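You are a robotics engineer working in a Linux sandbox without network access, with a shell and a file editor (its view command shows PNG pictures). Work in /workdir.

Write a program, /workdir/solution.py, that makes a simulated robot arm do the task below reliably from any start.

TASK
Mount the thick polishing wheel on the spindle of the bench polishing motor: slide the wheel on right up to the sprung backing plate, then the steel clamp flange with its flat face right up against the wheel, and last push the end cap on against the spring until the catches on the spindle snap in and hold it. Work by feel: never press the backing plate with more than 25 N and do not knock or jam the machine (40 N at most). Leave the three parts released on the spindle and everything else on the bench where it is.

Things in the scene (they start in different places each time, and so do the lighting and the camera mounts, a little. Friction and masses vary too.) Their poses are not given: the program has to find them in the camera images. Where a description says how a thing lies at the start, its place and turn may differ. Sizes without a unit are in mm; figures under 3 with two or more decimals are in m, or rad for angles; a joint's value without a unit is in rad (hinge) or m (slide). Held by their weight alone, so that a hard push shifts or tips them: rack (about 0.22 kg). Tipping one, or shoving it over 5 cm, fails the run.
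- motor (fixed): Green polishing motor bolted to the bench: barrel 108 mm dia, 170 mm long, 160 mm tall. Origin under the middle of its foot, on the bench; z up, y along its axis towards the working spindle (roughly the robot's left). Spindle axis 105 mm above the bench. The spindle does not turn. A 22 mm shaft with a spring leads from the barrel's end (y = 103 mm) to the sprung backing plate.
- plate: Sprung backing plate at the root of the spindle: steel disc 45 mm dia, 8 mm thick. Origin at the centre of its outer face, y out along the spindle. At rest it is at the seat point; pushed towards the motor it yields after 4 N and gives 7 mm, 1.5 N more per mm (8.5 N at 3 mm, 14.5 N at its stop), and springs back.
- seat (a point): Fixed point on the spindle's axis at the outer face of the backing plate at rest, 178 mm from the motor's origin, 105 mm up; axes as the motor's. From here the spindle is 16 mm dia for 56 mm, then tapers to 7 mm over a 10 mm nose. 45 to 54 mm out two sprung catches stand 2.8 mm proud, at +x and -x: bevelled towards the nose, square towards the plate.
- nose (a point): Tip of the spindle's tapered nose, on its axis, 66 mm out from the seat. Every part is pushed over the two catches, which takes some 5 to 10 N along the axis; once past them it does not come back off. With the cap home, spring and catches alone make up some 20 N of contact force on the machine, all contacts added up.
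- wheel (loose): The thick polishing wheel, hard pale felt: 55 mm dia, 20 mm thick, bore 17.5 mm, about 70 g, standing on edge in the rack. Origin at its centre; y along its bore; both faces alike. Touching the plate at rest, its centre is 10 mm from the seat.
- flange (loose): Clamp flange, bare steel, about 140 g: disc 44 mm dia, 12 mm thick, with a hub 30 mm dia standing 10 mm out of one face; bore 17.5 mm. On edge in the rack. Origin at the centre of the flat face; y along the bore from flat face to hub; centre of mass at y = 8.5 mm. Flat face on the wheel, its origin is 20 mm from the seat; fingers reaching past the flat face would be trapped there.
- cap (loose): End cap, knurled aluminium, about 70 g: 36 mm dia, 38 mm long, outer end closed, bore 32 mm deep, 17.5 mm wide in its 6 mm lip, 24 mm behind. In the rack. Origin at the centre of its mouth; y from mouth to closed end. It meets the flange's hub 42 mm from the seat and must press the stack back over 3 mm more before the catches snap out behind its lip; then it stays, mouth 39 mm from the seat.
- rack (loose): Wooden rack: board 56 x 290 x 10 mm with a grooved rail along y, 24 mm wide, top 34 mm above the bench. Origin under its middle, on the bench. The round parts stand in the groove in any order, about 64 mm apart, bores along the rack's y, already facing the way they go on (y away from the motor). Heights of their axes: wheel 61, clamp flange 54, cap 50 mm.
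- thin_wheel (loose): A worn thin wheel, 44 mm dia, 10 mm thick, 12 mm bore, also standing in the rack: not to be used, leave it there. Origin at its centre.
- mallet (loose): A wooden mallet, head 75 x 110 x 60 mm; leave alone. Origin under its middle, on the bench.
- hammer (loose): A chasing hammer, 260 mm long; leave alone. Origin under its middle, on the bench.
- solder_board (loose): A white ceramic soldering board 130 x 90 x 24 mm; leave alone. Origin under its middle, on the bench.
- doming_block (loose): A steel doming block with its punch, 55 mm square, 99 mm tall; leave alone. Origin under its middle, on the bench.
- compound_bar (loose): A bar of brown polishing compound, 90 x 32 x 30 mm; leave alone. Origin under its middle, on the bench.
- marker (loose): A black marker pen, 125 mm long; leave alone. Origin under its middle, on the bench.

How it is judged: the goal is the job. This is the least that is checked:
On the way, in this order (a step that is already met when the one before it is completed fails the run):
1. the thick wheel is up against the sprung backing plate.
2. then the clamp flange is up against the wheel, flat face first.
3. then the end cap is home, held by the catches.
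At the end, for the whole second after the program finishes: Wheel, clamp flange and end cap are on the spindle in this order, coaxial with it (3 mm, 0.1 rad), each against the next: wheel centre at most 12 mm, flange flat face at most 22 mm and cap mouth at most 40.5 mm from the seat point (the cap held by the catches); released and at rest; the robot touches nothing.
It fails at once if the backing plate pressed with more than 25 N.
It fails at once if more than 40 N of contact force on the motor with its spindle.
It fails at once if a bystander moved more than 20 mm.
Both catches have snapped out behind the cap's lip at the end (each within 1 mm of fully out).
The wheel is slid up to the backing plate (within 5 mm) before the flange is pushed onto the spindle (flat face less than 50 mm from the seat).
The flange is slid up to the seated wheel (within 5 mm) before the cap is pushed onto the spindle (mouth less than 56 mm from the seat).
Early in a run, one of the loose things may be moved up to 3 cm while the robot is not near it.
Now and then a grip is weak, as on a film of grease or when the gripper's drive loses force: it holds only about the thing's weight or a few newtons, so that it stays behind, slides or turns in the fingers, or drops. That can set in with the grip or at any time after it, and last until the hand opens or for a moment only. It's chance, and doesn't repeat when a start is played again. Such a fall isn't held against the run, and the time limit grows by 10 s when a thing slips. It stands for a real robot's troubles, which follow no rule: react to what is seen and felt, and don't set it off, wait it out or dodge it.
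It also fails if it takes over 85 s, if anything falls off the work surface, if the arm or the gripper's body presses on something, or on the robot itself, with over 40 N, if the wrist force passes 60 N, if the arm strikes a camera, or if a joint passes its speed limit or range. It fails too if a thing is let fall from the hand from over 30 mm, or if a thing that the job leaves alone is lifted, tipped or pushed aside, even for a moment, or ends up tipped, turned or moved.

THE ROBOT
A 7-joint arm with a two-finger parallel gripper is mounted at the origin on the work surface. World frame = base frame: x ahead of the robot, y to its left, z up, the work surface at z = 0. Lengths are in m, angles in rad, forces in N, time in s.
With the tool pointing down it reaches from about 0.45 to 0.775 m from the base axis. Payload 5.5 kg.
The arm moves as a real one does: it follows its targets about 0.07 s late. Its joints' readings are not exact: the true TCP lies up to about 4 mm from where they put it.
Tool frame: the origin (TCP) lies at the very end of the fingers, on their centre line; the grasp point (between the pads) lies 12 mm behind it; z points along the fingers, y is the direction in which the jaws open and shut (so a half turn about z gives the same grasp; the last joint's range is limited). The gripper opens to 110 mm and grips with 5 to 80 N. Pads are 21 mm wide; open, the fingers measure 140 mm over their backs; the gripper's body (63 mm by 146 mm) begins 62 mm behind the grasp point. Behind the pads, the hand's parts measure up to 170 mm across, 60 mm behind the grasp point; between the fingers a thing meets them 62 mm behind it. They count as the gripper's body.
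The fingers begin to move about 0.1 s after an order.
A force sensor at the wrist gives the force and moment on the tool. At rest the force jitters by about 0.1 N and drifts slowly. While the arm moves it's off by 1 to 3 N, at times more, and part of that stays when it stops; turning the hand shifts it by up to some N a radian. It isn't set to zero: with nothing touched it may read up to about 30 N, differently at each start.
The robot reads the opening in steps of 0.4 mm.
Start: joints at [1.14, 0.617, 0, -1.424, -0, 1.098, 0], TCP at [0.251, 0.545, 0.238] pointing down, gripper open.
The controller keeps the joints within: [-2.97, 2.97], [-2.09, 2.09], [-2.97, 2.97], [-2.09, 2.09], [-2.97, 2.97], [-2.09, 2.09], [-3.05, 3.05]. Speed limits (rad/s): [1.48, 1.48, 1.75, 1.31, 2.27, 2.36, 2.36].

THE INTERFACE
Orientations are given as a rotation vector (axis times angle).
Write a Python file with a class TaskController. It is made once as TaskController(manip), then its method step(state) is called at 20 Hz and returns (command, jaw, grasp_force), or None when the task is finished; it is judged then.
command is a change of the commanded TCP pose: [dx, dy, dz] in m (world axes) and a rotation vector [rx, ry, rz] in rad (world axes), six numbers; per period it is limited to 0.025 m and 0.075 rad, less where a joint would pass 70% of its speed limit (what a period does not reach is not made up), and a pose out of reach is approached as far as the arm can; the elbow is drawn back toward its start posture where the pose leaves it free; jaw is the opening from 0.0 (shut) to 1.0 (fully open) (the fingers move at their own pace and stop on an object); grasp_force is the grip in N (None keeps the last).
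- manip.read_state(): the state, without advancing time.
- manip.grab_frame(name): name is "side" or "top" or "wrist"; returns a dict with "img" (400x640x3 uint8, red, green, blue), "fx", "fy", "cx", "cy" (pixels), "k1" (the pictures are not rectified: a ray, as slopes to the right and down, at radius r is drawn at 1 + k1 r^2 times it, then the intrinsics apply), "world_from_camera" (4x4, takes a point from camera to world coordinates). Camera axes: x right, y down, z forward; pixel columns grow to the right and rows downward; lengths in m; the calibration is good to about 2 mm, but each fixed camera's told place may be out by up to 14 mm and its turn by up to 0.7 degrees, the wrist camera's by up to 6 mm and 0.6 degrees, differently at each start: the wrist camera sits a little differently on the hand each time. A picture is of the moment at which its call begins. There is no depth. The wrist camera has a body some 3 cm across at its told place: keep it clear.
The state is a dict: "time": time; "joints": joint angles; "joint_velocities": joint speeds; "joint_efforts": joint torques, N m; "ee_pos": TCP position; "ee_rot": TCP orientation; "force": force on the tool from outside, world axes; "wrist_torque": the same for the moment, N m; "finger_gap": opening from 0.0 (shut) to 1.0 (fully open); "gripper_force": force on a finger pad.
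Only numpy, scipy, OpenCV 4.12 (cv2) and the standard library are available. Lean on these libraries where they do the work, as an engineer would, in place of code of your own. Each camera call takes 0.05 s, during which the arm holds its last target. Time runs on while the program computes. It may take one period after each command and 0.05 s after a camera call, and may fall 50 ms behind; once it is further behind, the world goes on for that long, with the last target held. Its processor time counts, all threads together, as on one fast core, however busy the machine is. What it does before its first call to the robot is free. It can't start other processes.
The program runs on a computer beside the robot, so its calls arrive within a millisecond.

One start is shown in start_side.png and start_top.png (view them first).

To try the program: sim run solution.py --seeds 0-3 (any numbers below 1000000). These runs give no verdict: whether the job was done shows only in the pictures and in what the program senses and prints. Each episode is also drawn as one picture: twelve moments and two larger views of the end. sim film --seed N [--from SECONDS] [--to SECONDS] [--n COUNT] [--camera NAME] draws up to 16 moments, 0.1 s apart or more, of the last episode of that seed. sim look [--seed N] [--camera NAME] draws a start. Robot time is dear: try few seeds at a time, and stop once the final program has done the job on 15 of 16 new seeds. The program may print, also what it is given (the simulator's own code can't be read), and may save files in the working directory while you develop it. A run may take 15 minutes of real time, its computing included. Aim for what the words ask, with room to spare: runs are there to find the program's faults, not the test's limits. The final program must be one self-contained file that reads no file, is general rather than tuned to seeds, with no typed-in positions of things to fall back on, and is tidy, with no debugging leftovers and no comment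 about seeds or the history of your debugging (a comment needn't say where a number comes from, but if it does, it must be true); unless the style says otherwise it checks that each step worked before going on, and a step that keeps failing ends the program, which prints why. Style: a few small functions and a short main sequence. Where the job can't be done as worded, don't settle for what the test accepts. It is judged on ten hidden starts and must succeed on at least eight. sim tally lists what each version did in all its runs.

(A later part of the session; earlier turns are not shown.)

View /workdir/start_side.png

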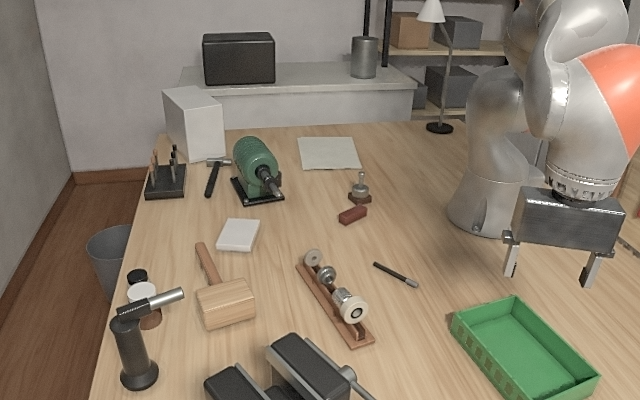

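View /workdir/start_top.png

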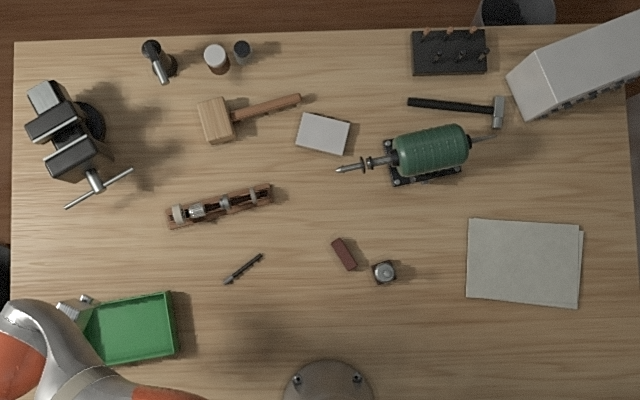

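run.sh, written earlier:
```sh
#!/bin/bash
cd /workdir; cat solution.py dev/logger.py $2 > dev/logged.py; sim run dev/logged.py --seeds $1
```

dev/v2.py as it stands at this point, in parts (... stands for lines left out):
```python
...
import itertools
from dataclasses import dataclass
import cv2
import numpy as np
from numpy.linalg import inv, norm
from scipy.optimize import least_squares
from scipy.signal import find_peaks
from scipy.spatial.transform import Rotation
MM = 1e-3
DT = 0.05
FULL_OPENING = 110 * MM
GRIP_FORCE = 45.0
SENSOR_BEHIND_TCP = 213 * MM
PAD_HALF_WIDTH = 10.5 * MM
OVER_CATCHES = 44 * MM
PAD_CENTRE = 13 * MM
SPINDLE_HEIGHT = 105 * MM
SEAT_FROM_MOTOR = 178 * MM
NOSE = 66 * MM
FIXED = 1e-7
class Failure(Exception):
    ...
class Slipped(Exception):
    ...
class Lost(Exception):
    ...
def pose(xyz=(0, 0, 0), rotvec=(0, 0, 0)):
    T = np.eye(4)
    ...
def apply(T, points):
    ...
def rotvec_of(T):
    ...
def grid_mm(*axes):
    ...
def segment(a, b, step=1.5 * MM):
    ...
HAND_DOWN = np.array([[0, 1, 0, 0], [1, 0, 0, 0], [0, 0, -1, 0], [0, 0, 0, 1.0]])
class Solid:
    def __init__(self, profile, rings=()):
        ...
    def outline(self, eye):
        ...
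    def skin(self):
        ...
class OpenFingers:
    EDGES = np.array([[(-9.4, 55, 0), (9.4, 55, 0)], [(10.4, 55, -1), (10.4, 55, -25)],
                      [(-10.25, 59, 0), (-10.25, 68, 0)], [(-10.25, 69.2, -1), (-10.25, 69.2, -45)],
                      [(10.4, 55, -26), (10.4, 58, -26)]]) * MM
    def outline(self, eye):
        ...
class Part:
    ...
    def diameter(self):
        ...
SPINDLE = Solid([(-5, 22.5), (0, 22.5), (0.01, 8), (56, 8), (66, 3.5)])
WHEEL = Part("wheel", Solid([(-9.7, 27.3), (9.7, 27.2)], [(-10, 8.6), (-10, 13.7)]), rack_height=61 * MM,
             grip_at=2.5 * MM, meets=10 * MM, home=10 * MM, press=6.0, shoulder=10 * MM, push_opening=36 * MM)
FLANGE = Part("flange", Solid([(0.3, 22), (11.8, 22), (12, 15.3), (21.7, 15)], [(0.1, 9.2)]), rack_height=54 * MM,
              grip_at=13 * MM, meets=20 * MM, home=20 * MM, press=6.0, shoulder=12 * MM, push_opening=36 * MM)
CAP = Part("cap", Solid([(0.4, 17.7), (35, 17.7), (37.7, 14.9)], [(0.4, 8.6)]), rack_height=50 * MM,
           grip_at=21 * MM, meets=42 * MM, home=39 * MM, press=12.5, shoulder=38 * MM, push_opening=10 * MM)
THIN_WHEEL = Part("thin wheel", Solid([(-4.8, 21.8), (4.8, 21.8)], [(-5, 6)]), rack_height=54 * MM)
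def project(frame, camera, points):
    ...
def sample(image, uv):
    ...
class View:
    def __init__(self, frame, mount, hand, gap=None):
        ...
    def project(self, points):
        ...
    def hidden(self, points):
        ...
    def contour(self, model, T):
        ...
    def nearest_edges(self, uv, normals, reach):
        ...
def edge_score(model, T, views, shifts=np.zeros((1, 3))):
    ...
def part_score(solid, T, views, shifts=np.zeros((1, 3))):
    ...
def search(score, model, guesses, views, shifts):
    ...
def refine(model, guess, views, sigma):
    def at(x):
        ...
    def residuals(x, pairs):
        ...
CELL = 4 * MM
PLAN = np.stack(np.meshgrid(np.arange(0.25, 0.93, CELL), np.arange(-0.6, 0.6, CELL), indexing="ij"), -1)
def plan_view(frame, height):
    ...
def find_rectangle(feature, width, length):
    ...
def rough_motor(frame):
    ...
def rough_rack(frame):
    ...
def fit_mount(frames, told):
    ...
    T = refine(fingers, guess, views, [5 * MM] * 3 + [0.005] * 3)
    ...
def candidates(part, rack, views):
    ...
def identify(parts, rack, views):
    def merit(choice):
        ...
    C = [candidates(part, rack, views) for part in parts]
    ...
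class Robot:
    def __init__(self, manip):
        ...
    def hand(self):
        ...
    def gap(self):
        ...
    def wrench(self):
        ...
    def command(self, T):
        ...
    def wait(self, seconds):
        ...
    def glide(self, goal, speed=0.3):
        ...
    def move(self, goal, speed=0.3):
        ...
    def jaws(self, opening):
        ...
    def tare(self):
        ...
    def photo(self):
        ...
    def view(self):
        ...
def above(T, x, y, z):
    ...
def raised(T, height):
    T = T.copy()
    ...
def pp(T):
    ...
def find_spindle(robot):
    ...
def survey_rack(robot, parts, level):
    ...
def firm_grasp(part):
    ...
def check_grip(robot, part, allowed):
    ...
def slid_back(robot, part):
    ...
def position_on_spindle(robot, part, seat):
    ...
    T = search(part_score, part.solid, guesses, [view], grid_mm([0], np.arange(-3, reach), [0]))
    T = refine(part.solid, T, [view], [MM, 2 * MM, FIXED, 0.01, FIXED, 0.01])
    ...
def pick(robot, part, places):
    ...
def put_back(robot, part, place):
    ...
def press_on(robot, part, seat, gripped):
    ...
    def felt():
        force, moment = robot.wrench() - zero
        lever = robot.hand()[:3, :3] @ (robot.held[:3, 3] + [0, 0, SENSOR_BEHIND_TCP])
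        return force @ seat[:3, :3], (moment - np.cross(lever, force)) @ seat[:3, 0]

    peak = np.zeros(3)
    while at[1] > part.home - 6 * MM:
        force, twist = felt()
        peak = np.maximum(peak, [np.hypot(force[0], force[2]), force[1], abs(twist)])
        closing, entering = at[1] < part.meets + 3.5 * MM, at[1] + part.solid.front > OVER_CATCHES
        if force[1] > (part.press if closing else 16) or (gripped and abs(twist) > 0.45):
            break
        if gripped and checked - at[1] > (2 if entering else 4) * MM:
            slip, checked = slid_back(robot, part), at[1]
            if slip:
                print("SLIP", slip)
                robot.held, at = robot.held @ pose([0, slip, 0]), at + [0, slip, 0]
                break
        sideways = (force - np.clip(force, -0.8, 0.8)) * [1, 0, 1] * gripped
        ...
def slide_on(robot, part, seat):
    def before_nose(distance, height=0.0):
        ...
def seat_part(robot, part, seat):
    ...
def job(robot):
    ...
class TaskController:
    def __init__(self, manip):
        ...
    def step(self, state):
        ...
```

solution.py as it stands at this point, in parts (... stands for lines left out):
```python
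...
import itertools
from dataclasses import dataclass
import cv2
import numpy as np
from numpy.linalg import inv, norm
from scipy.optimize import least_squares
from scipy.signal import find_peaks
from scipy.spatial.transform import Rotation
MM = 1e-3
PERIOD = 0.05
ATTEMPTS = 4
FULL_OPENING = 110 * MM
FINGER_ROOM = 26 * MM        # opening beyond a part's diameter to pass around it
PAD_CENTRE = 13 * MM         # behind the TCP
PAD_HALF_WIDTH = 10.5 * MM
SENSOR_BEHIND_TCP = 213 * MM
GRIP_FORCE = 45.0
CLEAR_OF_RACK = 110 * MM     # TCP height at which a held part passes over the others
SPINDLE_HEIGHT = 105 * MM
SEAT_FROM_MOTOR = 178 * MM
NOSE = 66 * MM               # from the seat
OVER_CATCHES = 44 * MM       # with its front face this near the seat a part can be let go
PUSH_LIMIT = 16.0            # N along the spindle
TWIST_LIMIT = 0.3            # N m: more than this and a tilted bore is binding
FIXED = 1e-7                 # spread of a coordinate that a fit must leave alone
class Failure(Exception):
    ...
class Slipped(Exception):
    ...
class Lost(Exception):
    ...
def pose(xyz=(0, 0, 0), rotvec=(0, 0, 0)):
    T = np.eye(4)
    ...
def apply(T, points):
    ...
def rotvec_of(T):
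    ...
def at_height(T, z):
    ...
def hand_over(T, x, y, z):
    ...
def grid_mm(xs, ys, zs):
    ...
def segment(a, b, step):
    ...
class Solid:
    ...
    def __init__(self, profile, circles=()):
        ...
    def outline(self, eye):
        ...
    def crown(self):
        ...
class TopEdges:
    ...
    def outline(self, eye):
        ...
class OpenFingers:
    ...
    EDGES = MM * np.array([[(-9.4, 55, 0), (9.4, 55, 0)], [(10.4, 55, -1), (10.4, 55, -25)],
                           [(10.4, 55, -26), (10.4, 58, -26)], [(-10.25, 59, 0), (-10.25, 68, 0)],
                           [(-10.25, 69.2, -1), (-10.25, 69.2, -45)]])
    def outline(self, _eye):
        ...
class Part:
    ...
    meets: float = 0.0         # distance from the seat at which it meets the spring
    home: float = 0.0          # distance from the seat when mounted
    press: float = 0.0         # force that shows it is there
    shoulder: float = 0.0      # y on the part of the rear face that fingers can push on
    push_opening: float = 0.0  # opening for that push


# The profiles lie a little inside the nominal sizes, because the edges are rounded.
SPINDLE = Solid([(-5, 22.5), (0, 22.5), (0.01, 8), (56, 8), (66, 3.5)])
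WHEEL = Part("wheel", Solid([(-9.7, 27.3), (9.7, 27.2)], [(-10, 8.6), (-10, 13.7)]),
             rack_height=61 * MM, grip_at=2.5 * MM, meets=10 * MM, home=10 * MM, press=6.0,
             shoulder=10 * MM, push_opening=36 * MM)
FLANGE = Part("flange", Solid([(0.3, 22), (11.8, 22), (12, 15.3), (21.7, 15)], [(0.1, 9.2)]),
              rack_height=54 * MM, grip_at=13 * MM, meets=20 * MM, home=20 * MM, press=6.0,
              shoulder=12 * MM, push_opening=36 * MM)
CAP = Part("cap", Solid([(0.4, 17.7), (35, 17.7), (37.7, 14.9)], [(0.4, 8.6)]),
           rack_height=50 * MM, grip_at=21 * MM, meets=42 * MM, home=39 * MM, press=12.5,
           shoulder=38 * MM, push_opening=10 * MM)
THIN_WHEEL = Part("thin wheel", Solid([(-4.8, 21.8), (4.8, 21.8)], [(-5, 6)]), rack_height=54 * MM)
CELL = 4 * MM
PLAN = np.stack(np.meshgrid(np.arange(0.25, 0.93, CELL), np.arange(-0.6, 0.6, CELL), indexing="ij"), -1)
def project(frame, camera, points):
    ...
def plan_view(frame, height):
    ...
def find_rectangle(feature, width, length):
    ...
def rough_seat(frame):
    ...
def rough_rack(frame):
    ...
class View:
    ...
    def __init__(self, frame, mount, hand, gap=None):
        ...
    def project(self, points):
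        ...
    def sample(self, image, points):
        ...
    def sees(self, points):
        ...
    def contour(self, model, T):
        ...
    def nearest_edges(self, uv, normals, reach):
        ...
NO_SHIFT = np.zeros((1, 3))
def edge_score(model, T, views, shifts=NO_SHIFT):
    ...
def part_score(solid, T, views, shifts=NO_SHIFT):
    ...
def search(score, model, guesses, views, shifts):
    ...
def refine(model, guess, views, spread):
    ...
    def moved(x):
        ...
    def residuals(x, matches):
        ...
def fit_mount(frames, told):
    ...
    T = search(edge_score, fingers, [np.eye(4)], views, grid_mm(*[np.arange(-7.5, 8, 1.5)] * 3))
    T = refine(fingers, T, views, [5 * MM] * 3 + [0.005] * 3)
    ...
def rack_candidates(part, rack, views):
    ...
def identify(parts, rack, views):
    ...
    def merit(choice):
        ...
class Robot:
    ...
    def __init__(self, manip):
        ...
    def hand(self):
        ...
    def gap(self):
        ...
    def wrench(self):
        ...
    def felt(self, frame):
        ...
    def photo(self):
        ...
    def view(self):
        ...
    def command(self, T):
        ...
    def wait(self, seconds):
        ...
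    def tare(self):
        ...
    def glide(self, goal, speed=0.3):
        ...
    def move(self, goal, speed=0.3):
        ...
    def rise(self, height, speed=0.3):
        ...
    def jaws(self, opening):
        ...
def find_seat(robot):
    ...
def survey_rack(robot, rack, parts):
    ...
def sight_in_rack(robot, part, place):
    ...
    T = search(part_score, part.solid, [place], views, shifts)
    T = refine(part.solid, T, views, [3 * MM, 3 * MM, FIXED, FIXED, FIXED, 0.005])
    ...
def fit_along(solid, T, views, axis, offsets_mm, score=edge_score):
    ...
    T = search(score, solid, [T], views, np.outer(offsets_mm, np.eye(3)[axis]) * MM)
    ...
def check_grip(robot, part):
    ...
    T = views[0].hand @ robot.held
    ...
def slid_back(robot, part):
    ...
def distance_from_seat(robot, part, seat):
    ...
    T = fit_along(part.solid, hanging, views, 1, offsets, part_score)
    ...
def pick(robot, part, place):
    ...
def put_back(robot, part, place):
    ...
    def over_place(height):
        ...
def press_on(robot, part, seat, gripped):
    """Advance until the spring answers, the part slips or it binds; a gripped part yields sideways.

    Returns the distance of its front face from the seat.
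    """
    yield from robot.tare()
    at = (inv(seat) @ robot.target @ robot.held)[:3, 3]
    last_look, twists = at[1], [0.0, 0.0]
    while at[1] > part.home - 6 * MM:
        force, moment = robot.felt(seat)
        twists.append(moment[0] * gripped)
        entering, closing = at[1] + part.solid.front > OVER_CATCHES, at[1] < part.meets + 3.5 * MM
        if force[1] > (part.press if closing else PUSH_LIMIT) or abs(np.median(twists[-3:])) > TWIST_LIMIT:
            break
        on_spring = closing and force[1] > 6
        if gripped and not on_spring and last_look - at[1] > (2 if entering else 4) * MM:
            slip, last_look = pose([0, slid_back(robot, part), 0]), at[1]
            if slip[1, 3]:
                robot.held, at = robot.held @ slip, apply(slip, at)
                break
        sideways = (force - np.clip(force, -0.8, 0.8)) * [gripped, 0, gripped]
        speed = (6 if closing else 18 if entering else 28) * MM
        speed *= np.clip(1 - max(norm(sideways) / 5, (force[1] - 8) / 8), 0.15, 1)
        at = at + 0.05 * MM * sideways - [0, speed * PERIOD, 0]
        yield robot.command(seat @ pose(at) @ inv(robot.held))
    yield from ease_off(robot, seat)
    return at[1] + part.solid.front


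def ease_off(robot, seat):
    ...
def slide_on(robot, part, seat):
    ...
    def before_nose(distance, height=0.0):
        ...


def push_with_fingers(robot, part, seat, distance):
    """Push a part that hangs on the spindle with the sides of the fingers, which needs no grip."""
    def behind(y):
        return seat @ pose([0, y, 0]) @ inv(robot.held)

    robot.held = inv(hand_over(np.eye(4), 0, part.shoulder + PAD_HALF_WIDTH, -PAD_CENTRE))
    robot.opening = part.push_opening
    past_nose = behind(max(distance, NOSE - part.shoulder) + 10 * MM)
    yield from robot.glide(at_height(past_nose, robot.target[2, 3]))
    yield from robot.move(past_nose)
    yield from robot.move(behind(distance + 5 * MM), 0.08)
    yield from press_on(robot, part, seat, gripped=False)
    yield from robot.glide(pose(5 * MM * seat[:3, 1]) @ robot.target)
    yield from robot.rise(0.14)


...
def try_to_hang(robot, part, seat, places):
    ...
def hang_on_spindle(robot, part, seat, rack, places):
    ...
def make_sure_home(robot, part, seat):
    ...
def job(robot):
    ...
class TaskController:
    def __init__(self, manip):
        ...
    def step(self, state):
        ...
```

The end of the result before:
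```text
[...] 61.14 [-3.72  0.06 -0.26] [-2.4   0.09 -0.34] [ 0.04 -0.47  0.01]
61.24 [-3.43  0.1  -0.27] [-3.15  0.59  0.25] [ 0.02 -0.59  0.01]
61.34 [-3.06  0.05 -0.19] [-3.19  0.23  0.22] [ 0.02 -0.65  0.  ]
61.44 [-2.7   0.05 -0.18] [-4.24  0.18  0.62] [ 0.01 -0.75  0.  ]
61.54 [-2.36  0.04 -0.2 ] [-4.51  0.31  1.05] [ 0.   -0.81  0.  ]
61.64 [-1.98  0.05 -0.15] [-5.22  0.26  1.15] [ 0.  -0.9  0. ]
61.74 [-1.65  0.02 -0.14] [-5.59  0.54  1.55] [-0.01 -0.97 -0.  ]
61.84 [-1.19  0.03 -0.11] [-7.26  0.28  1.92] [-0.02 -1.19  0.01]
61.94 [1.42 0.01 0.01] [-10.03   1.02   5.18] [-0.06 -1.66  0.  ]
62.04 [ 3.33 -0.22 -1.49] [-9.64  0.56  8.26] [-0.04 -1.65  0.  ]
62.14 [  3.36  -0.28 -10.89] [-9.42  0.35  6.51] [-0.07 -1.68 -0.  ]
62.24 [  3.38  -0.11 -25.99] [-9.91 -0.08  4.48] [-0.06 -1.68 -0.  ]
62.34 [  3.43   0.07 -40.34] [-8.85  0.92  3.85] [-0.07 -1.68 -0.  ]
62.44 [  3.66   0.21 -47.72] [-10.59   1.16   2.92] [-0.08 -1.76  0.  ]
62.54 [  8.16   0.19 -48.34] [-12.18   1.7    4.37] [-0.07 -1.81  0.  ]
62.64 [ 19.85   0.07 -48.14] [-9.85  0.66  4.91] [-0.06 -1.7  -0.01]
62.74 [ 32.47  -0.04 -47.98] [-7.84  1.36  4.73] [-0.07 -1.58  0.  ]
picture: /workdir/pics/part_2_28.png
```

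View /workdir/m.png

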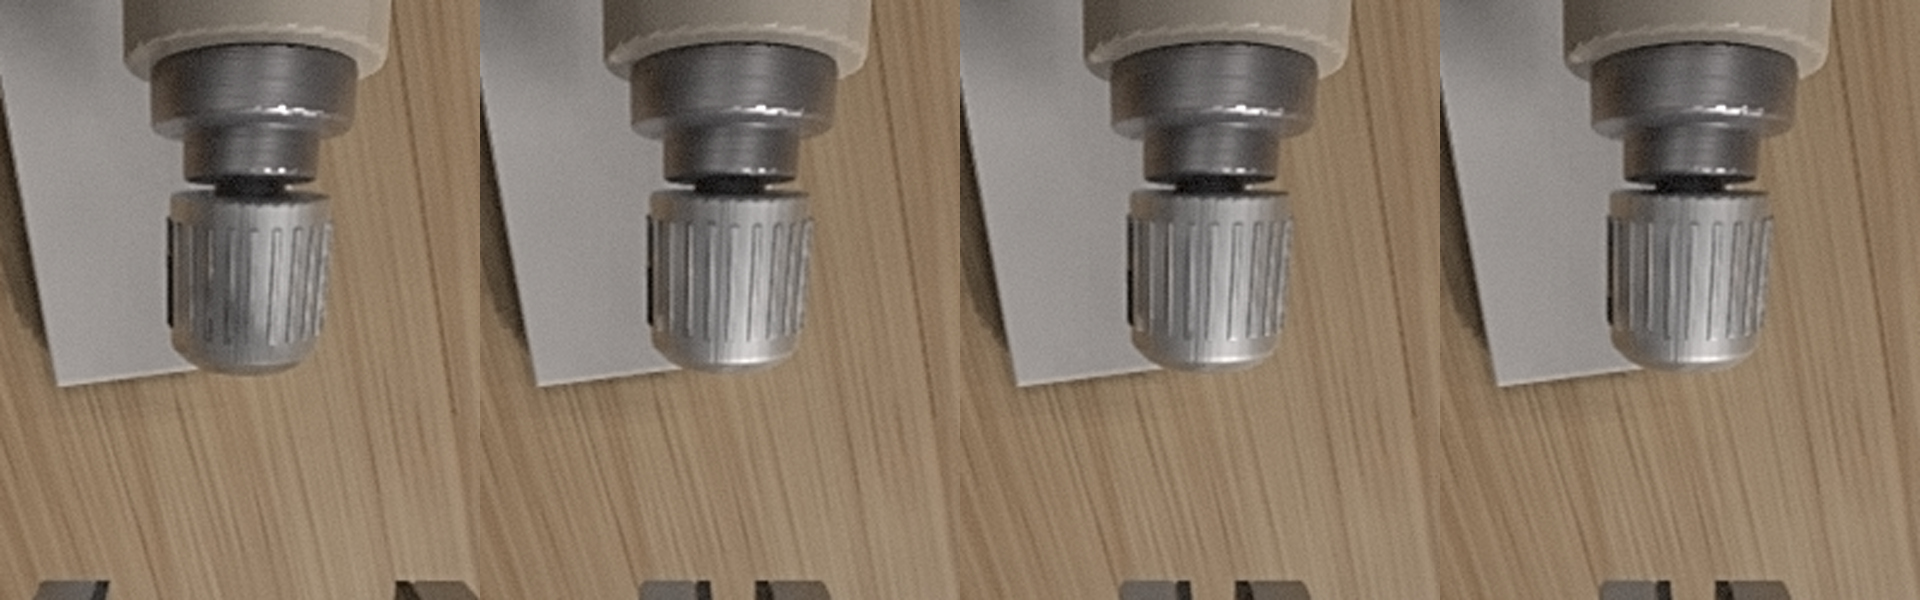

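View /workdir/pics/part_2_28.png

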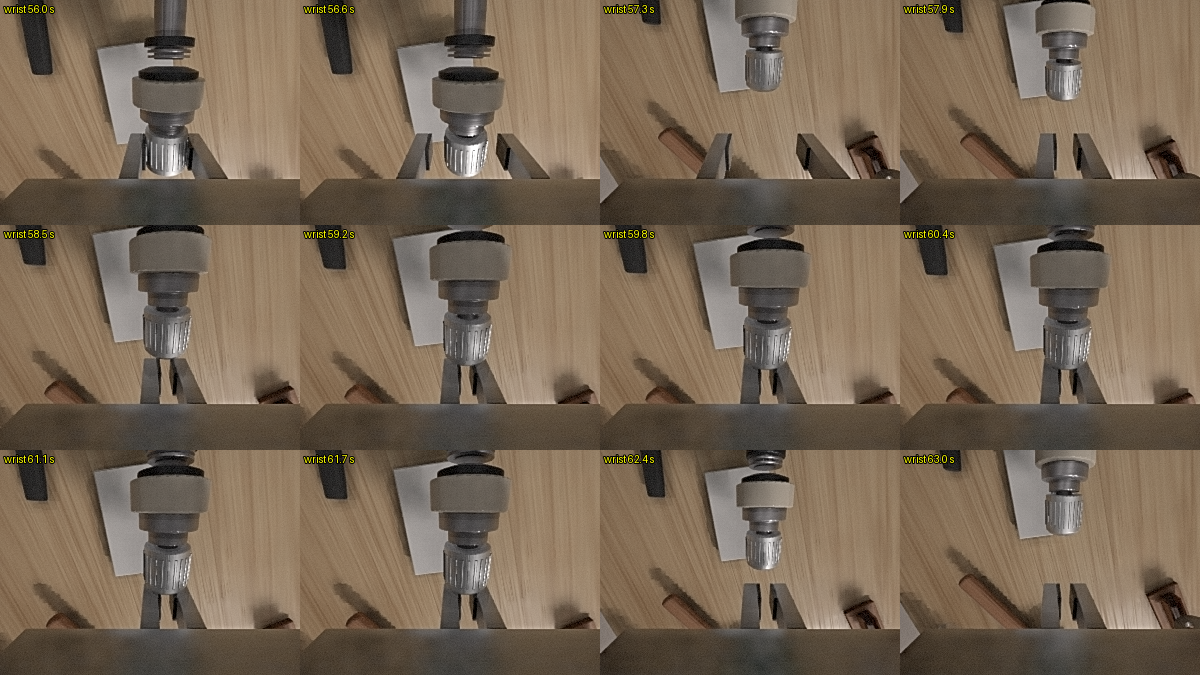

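```bash
cd /workdir; python3 - <<'E'
s=open('solution.py').read()
def rep(a,b):
    global s
    assert s.count(a)==1,a
    s=s.replace(a,b)
rep("* [gripped, 0, gripped]","* [1, 0, 1]")
rep("Advance until the spring answers, the part slips or it binds; a gripped part yields sideways.","Advance, yielding to sideways force, until the spring answers or the part slips or binds.")
rep("""    robot.held = inv(hand_over(np.eye(4), 0, part.shoulder + PAD_HALF_WIDTH, -PAD_CENTRE))
""","""    # The fingers start low, since they rise with the rear of a drooping part as it straightens.
    robot.held = inv(hand_over(np.eye(4), 0, part.shoulder + PAD_HALF_WIDTH, -PAD_CENTRE - 9 * MM))
""")
rep("behind(distance + 5 * MM)","behind(distance + 6 * MM)")
open('solution.py','w').write(s)
E
cat dev/trace.py - > dev/inj_c.py <<'E'
import dataclasses
_po1 = press_on; _sb = slid_back
def press_on(robot, part, seat, gripped):
    _seat[:] = [seat]
    return (yield from _po1(robot, dataclasses.replace(part, press=6.5) if part is CAP and gripped else part, seat, gripped))
_seat = []
def slid_back(robot, part):
    y = (inv(_seat[0]) @ robot.target @ robot.held)[1, 3] + part.solid.front
    return 1e-5 if y < 43.9 * MM and part.name != 'cap' else _sb(robot, part)
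E
F='s/(forces smoothed.*limit)//'; ./run.sh 28,30 dev/inj_c.py | sed "$F"
```

```text
seed 28: ran (65.17 s, 1.22 s of it while the program computed)
  peaks : {'wrist_N': 12.36, 'joint_speed': 0.69}
  printed:
       grip 14.0 wheel slid 0.1 turned 0.0
       grip 17.2 wheel slid 0.0 turned 0.0
       pressed 20.2 wheel 40.6 [0.  0.4]
    The wheel is 40.7 mm short: pushing it on.
       pressed 26.2 wheel -1.7 [0.  0.2]
    The wheel is home, 10.1 mm from the seat.
       grip 32.1 flange slid 2.4 turned 0.0
       grip 34.7 flange slid 0.5 turned 0.0
       pressed 37.6 flange 40.9 [ 0.2 -0.4]
    The flange is 20.1 mm short: pushing it on.
       pressed 43.1 flange 18.3 [ 0. -0.]
    The flange is home, 20.0 mm from the seat.
       grip 49.5 cap slid 0.3 turned 0.0
       grip 52.4 cap slid 0.3 turned 0.0
       pressed 55.9 cap 41.7 [0. 0.]
    The cap is 4.4 mm short: pushing it on.
       pressed 62.5 cap 36.0 [-0.   1.9]
    The cap is home, 39.0 mm from the seat.
    weak [(31.35, 5), (31.4, 4)]
    saved data/r97197.pkl
seed 30: ran (67.15 s, 1.05 s of it while the program computed)
  peaks : {'wrist_N': 12.71, 'joint_speed': 0.57}
  printed:
       grip 14.2 wheel slid 0.1 turned 0.0
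       grip 17.1 wheel slid 0.3 turned 0.0
       pressed 20.1 wheel 40.0 [0.  0.6]
    The wheel is 41.0 mm short: pushing it on.
       pressed 26.3 wheel -1.6 [-0.   0.2]
    The wheel is home, 9.8 mm from the seat.
       grip 32.9 flange slid 0.1 turned 0.0
       grip 36.2 flange slid 0.1 turned 0.0
       pressed 39.1 flange 38.9 [ 0.1 -0. ]
    The flange is 20.7 mm short: pushing it on.
       pressed 44.6 flange 18.4 [-0.  0.]
    The flange is home, 19.9 mm from the seat.
       grip 50.6 cap slid 0.2 turned 0.0
       grip 53.2 cap slid 0.1 turned 0.0
       pressed 57.0 cap 40.8 [0.  0.1]
    The cap is 5.2 mm short: pushing it on.
       pressed 64.5 cap 36.0 [0.  5.7]
    The cap is home, 39.0 mm from the seat.
    weak []
    saved data/r89244.pkl
seed 28 drawn, picture: /workdir/pics/film_37_28.png
seed 30 drawn, picture: /workdir/pics/film_37_30.png
2 run
```

```bash
cd /workdir; awk 'length>120{print FILENAME": "FNR}' solution.py; wc -l solution.py; sim run solution.py --seeds 1000-1015 > o.txt; sed 's/(forces smoothed.*limit)//' o.txt | grep -v "printed:"
```

```text
735 solution.py
seed 1000: ran (54.17 s, 1.72 s of it while the program computed)
  peaks : {'wrist_N': 12.76, 'joint_speed': 0.64}
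    The wheel is home, 9.9 mm from the seat.
    The flange is home, 20.9 mm from the seat.
    The cap is home, 38.8 mm from the seat.
seed 1001: ran (52.65 s, 1.4 s of it while the program computed)
  peaks : {'wrist_N': 12.64, 'joint_speed': 0.52}
    The wheel is home, 9.9 mm from the seat.
    The flange is home, 20.5 mm from the seat.
    The cap is home, 38.9 mm from the seat.
seed 1002: ran (68.33 s, 1.18 s of it while the program computed)
  peaks : {'wrist_N': 12.81, 'joint_speed': 0.64}
    The wheel is home, 10.1 mm from the seat.
    The flange did not go over the catches: putting it back for a fresh grip.
    The flange is home, 20.6 mm from the seat.
    The cap is home, 38.8 mm from the seat.
seed 1003: ran (53.88 s, 1.48 s of it while the program computed)
  peaks : {'wrist_N': 12.99, 'joint_speed': 0.58}
    The wheel is home, 10.8 mm from the seat.
    The flange is home, 20.3 mm from the seat.
    The cap is home, 38.9 mm from the seat.
seed 1004: ran (49.75 s, 1.1 s of it while the program computed)
  peaks : {'wrist_N': 12.82, 'joint_speed': 0.48}
    The wheel is home, 9.9 mm from the seat.
    The flange is home, 20.2 mm from the seat.
    The cap is home, 38.5 mm from the seat.
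seed 1005: ran (52.45 s, 1.25 s of it while the program computed)
  peaks : {'wrist_N': 12.58, 'joint_speed': 0.54}
    The wheel is home, 10.0 mm from the seat.
    The flange is home, 20.6 mm from the seat.
    The cap is home, 38.7 mm from the seat.
seed 1006: ran (53.29 s, 1.29 s of it while the program computed)
  peaks : {'wrist_N': 12.58, 'joint_speed': 0.67}
    The wheel is home, 10.1 mm from the seat.
    The flange is home, 20.5 mm from the seat.
    The cap is home, 39.0 mm from the seat.
seed 1007: ran (51.69 s, 1.14 s of it while the program computed)
  peaks : {'wrist_N': 12.62, 'joint_speed': 0.55}
    The wheel is home, 10.0 mm from the seat.
    The flange is home, 20.6 mm from the seat.
    The cap is home, 39.0 mm from the seat.
seed 1008: ran (70.57 s, 1.32 s of it while the program computed)
  peaks : {'wrist_N': 12.59, 'joint_speed': 0.5}
    The wheel is home, 10.3 mm from the seat.
    The flange did not go over the catches: putting it back for a fresh grip.
    The flange is home, 20.9 mm from the seat.
    The cap is home, 39.0 mm from the seat.
seed 1009: ran (60.4 s, 1.3 s of it while the program computed)
  peaks : {'wrist_N': 12.51, 'joint_speed': 0.55}
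    The wheel is home, 9.9 mm from the seat.
    The flange is home, 20.4 mm from the seat.
    The cap is not held firmly: putting it back for a fresh grip.
    The cap is home, 38.8 mm from the seat.
seed 1010: ran (54.54 s, 1.39 s of it while the program computed)
  peaks : {'wrist_N': 12.74, 'joint_speed': 0.45}
    The wheel is home, 9.9 mm from the seat.
    The flange is home, 20.2 mm from the seat.
    The cap is home, 39.0 mm from the seat.
seed 1011: ran (53.0 s, 1.25 s of it while the program computed)
  peaks : {'wrist_N': 12.8, 'joint_speed': 0.64}
    The wheel is home, 10.8 mm from the seat.
    The flange is home, 20.7 mm from the seat.
    The cap is home, 38.9 mm from the seat.
seed 1012: ran (68.57 s, 1.12 s of it while the program computed)
  peaks : {'wrist_N': 12.65, 'joint_speed': 0.55}
    The wheel is home, 10.4 mm from the seat.
    The flange did not go over the catches: putting it back for a fresh grip.
    The flange is home, 20.5 mm from the seat.
    The cap is home, 39.0 mm from the seat.
seed 1013: ran (59.94 s, 1.09 s of it while the program computed)
  peaks : {'wrist_N': 12.87, 'joint_speed': 0.61}
    The wheel is not held firmly: putting it back for a fresh grip.
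    The wheel is home, 10.0 mm from the seat.
    The flange is home, 20.3 mm from the seat.
    The cap is home, 38.9 mm from the seat.
seed 1014: ran (51.75 s, 1.1 s of it while the program computed)
  peaks : {'wrist_N': 12.87, 'joint_speed': 0.45}
    The wheel is home, 9.9 mm from the seat.
    The flange is home, 20.3 mm from the seat.
    The cap is home, 38.5 mm from the seat.
seed 1015: ran (58.52 s, 1.07 s of it while the program computed)
  peaks : {'wrist_N': 12.52, 'joint_speed': 0.59}
    The wheel is home, 10.0 mm from the seat.
    The flange is 1.5 mm short: pushing it on.
    The flange is home, 19.8 mm from the seat.
    The cap is home, 38.8 mm from the seat.
seed 1000 drawn, picture: /workdir/pics/film_53_1000.png
seed 1001 drawn, picture: /workdir/pics/film_53_1001.png
seed 1002 drawn, picture: /workdir/pics/film_53_1002.png
seed 1003 drawn, picture: /workdir/pics/film_53_1003.png
seed 1004 drawn, picture: /workdir/pics/film_53_1004.png
seed 1005 drawn, picture: /workdir/pics/film_53_1005.png
seed 1006 drawn, picture: /workdir/pics/film_53_1006.png
seed 1007 drawn, picture: /workdir/pics/film_53_1007.png
seed 1008 drawn, picture: /workdir/pics/film_53_1008.png
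seed 1009 drawn, picture: /workdir/pics/film_53_1009.png
seed 1010 drawn, picture: /workdir/pics/film_53_1010.png
seed 1011 drawn, picture: /workdir/pics/film_53_1011.png
seed 1012 drawn, picture: /workdir/pics/film_53_1012.png
seed 1013 drawn, picture: /workdir/pics/film_53_1013.png
seed 1014 drawn, picture: /workdir/pics/film_53_1014.png
seed 1015 drawn, picture: /workdir/pics/film_53_1015.png
16 run
```

```bash
cd /workdir; python3 - <<'E'
import cv2,numpy as np
I=[]
for s in range(1000,1016):
    im=cv2.imread(f'pics/film_53_{s}.png');a=np.hstack([im[675:900,240:400],im[760:985,690:1030]]);cv2.putText(a,str(s),(3,220),0,.5,(0,255,255));I.append(a)
cv2.imwrite('m.png',np.vstack([np.hstack(I[i:i+4]) for i in range(0,16,4)]))
E
for s in 1002 1008 1012; do sim film --seed $s --from 32 --to 38 --n 16 --camera wrist; done
```

View /workdir/m.png

```text
picture: /workdir/pics/part_3_1002.png
picture: /workdir/pics/part_4_1008.png
picture: /workdir/pics/part_5_1012.png
```

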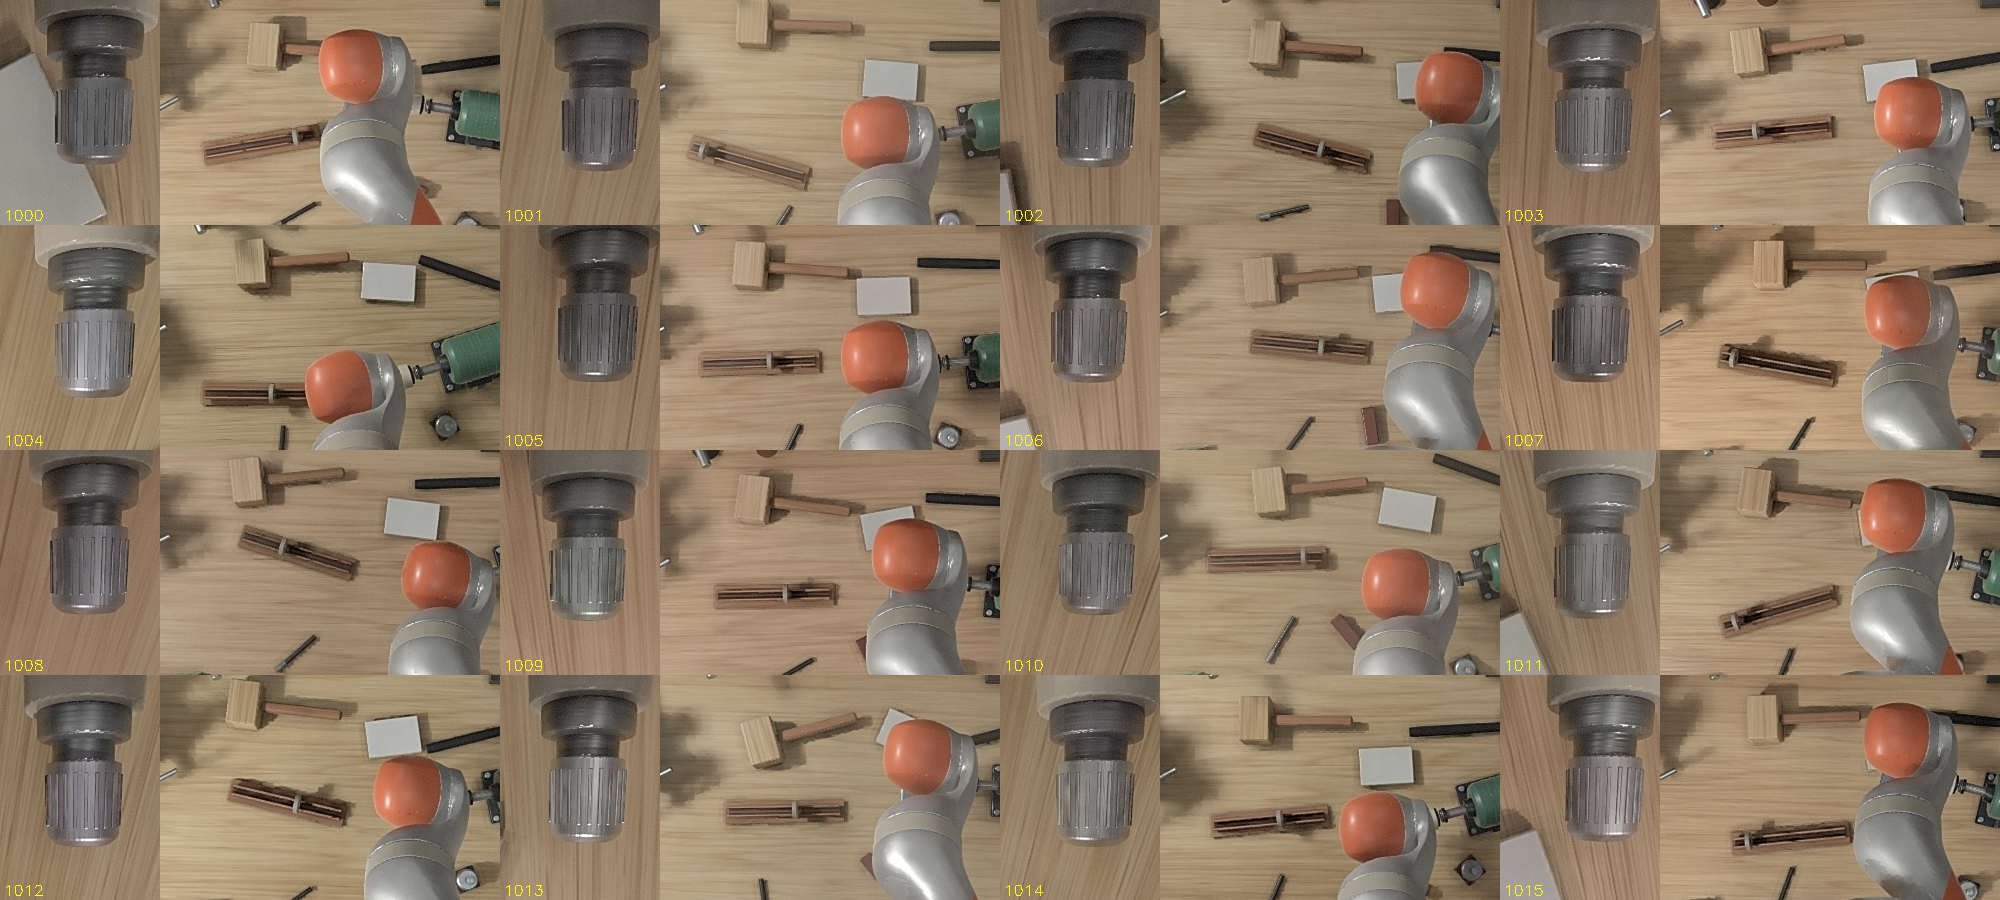

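```bash
cd /workdir; for s in 1002 1008 1012; do sim film --seed $s --from 33.2 --to 36.2 --n 16 --camera wrist; done; python3 - <<'E'
import cv2,numpy as np
rows=[]
for k,s in((6,1002),(7,1008),(8,1012)):
    im=cv2.imread(f'pics/part_{k}_{s}.png');h,w=im.shape[0]//4,im.shape[1]//4
    T=[cv2.resize(im[r*h+70:r*h+200,c*w+110:c*w+210],None,fx=2.4,fy=2.4,interpolation=cv2.INTER_CUBIC) for r in range(4) for c in range(4)]
    rows+=[np.hstack(T[:8]),np.hstack(T[8:])]
cv2.imwrite('m.png',np.vstack(rows))
E
sim tally solution.py
```

View /workdir/m.png

```text
picture: /workdir/pics/part_6_1002.png
picture: /workdir/pics/part_7_1008.png
picture: /workdir/pics/part_8_1012.png
versions 1-3: 5 runs
version 4, dev/logged.py: 1 runs, on seeds 1; peak wrist force 11 N, highest fall 0 mm, largest shift of a thing to be left alone 1 mm
version 5, dev/logged.py: 8 runs, on seeds 2-9; peak wrist force 20 N, highest fall 0 mm, largest shift of a thing to be left alone 2 mm
version 6, dev/logged.py: 1 runs, on seeds 10; peak wrist force 7 N, highest fall 58 mm, largest shift of a thing to be left alone 0 mm
version 7, dev/logged.py: 12 runs, on seeds 10-21; peak wrist force 13 N, highest fall 0 mm, largest shift of a thing to be left alone 2 mm
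version 8, dev/logged.py: 3 runs, on seeds 22-24; peak wrist force 5 N, highest fall 70 mm, largest shift of a thing to be left alone 2 mm
version 9, dev/logged.py: 1 runs, on seeds 25; peak wrist force 13 N, highest fall 0 mm, largest shift of a thing to be left alone 2 mm
version 10, dev/logged.py: 1 runs, on seeds 26; peak wrist force 13 N, highest fall 0 mm, largest shift of a thing to be left alone 2 mm
version 11, dev/logged.py: 1 runs, on seeds 27; peak wrist force 7 N, highest fall 3 mm, largest shift of a thing to be left alone 63 mm
version 12, dev/logged.py: 1 runs, on seeds 28; peak wrist force 15 N, highest fall 0 mm, largest shift of a thing to be left alone 2 mm
version 13, dev/logged.py: 1 runs, on seeds 29; peak wrist force 13 N, highest fall 3 mm, largest shift of a thing to be left alone 1 mm
version 14, dev/logged.py: 2 runs, on seeds 28,30; peak wrist force 13 N, highest fall 0 mm, largest shift of a thing to be left alone 2 mm
version 15, solution.py as it stands: 16 runs, on seeds 1000-1015; peak wrist force 13 N, highest fall 0 mm, largest shift of a thing to be left alone 3 mm
```

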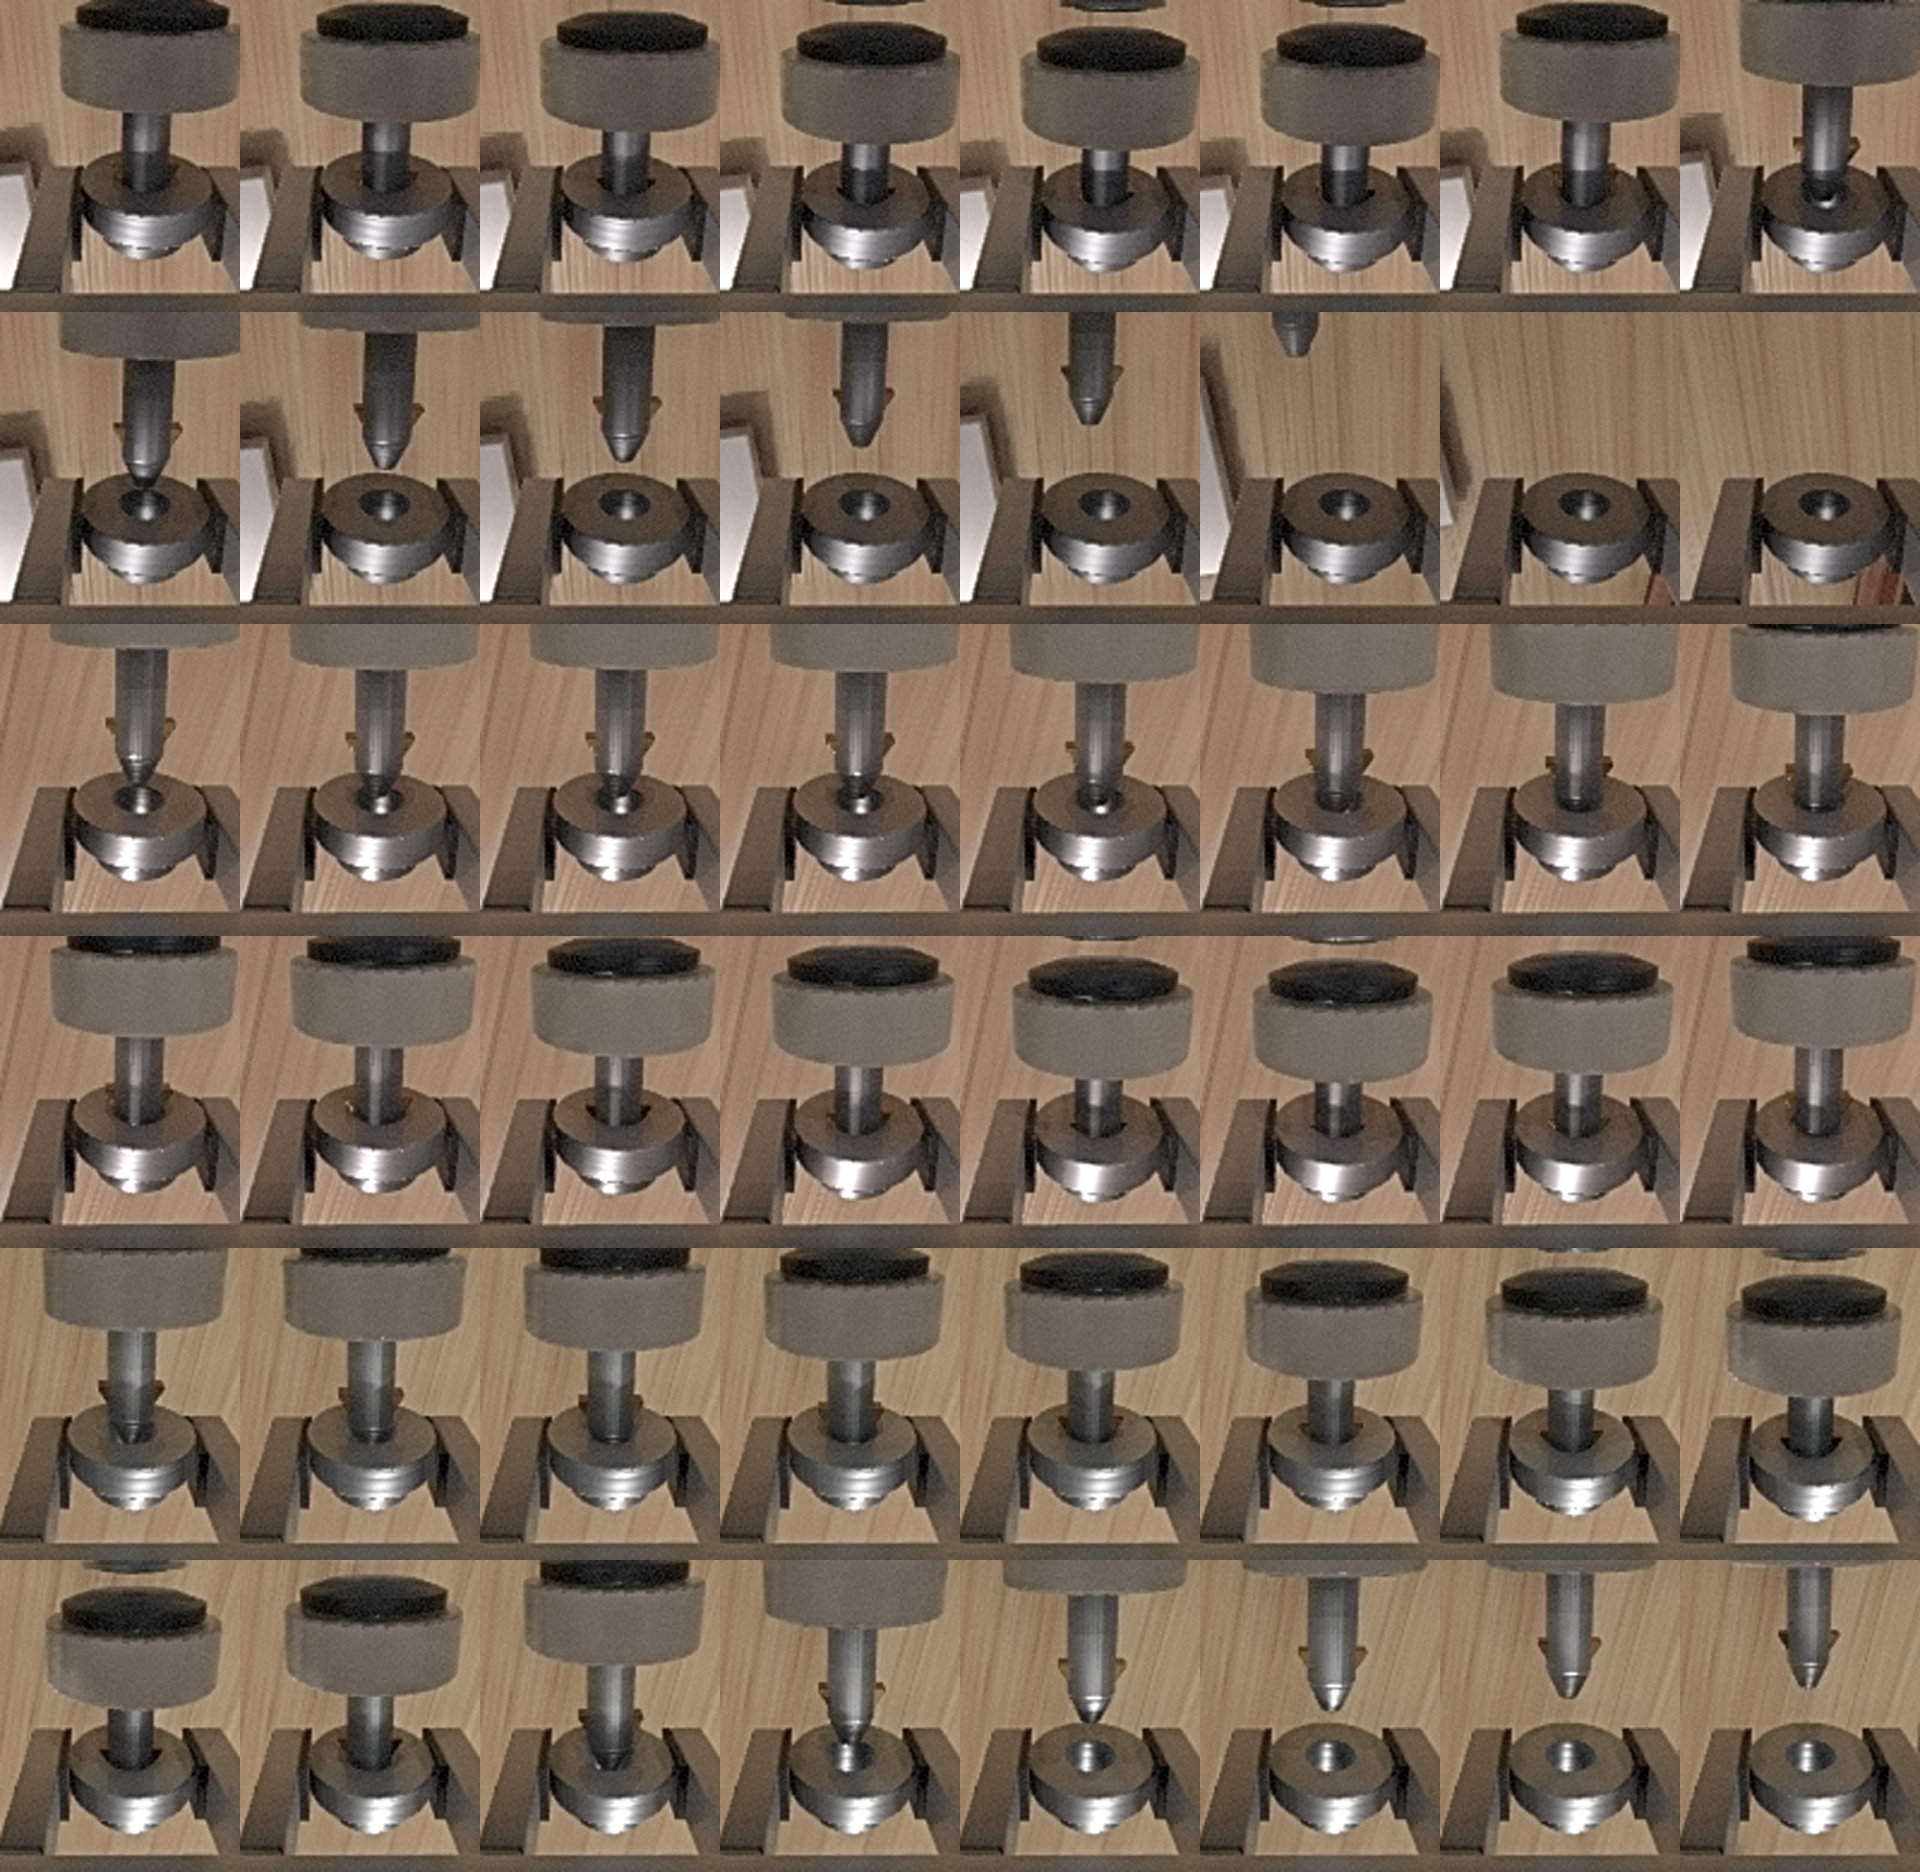

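```bash
cd /workdir; sim tally | head -8; cat > dev/t11.py <<'E'
import sys;sys.path.insert(0,'.')
from solution import *
import pickle
np.set_printoptions(precision=1,suppress=True,linewidth=200)
tool=lambda f:pose(f['st']['ee_pos'],f['st']['ee_rot'])
for n in [95174,39369,56353,44249,66786,91391,1874,89891,51509,60326,86997,50428]:
    D=pickle.load(open(f'data/r{n}.pkl','rb'));F=[f for f in D['frames'] if f['name']=='wrist'];T=[f for f in D['frames'] if f['name']=='top']
    V=lambda f:View(f,D['mount'],tool(f),f['st']['finger_gap']*.11)
    P=identify([WHEEL,FLANGE,CAP,THIN_WHEEL],rough_rack(T[1]),[V(F[4]),V(F[5])])[THIN_WHEEL];o=''
    for f in F[6:]:
        if f['st']['ee_pos'][1]>.1 and f['st']['ee_pos'][2]>.1:
            v=V(f)
            if len(v.contour(THIN_WHEEL.solid,P)[0])>70:
                X=refine(THIN_WHEEL.solid,P,[v],[3*MM,3*MM,FIXED,.05,FIXED,.02]);o+=' t%.0f%s'%(f['st']['time'],(inv(P)@X)[:2,3]*1e3)
    print(n,o)
E
python3 dev/t11.py
```

```text
versions 1-3: 5 runs
version 4, dev/logged.py: 1 runs, on seeds 1; peak wrist force 11 N, highest fall 0 mm, largest shift of a thing to be left alone 1 mm
version 5, dev/logged.py: 8 runs, on seeds 2-9; peak wrist force 20 N, highest fall 0 mm, largest shift of a thing to be left alone 2 mm
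version 6, dev/logged.py: 1 runs, on seeds 10; peak wrist force 7 N, highest fall 58 mm, largest shift of a thing to be left alone 0 mm
version 7, dev/logged.py: 12 runs, on seeds 10-21; peak wrist force 13 N, highest fall 0 mm, largest shift of a thing to be left alone 2 mm
version 8, dev/logged.py: 3 runs, on seeds 22-24; peak wrist force 5 N, highest fall 70 mm, largest shift of a thing to be left alone 2 mm
version 9, dev/logged.py: 1 runs, on seeds 25; peak wrist force 13 N, highest fall 0 mm, largest shift of a thing to be left alone 2 mm
version 10, dev/logged.py: 1 runs, on seeds 26; peak wrist force 13 N, highest fall 0 mm, largest shift of a thing to be left alone 2 mm
95174  t27[ 0.7 -0.5] t30[ 0.7 -0.9] t40[0.2 0.7] t43[-1.9  1.2] t55[-0.4  0.7] t58[1.6 0.2]
39369  t27[0.6 0.6] t30[-1.5  1.9]
56353  t25[1.  0.4] t28[0.4 0.6]
44249  t12[0.6 0.5] t15[-1.   0.6] t40[ 1.  -0.8] t42[ 1.1 -0.6]
66786  t26[ 1.8 -0.7] t40[0.6 0.7] t42[0.6 0.8]
91391  t11[-0.1  1. ] t13[0.5 0.6] t39[0.1 1.5] t41[-2.3  0.2]
1874  t11[0.2 0.1] t14[-0.1 -0.3] t38[0.4 0.6] t40[ 0.4 -0.7]
89891  t12[0.8 0.2] t14[0.2 0.2] t26[-0.   1.4] t28[-0.1  2. ]
51509  t14[ 0.7 -0.4] t27[ 0.1 -0.2] t29[ 0.2 -0.2] t40[-0.3  1.2] t42[-0.  -2.7]
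60326  t11[0.5 0.5] t14[1.9 0.5]
86997  t11[0.5 0.6] t13[-0.1  2.1] t37[ 0.7 -1. ] t39[ 0.4 -0.8]
50428  t40[0.1 0.2] t43[0.1 0.6]
```

```bash
cd /workdir; sed -i 's/^# The profiles lie a little inside the nominal sizes, because the edges are rounded\./# The profiles depart a little from the nominal sizes, to follow the edges that the camera sees./' solution.py; grep -n "profiles depart" solution.py; sim run solution.py --seeds 1016; sim tally | tail -2; rm -rf data m.png m2.png a.png b.png o.txt __pycache__
```

```text
162:# The profiles depart a little from the nominal sizes, to follow the edges that the camera sees.
seed 1016: ran (51.85 s, 1.05 s of it while the program computed)
  peaks (forces smoothed over 0.04 s; joint_speed as a share of its limit): {'wrist_N': 12.67, 'joint_speed': 0.61}
  printed:
    The wheel is home, 9.8 mm from the seat.
    The flange is home, 20.3 mm from the seat.
    The cap is home, 38.7 mm from the seat.
seed 1016 drawn, picture: /workdir/pics/film_54_1016.png
1 run
version 15, solution.py: 16 runs, on seeds 1000-1015; peak wrist force 13 N, highest fall 0 mm, largest shift of a thing to be left alone 3 mm
version 16, solution.py as it stands: 1 runs, on seeds 1016; peak wrist force 13 N, highest fall 0 mm, largest shift of a thing to be left alone 2 mm
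```

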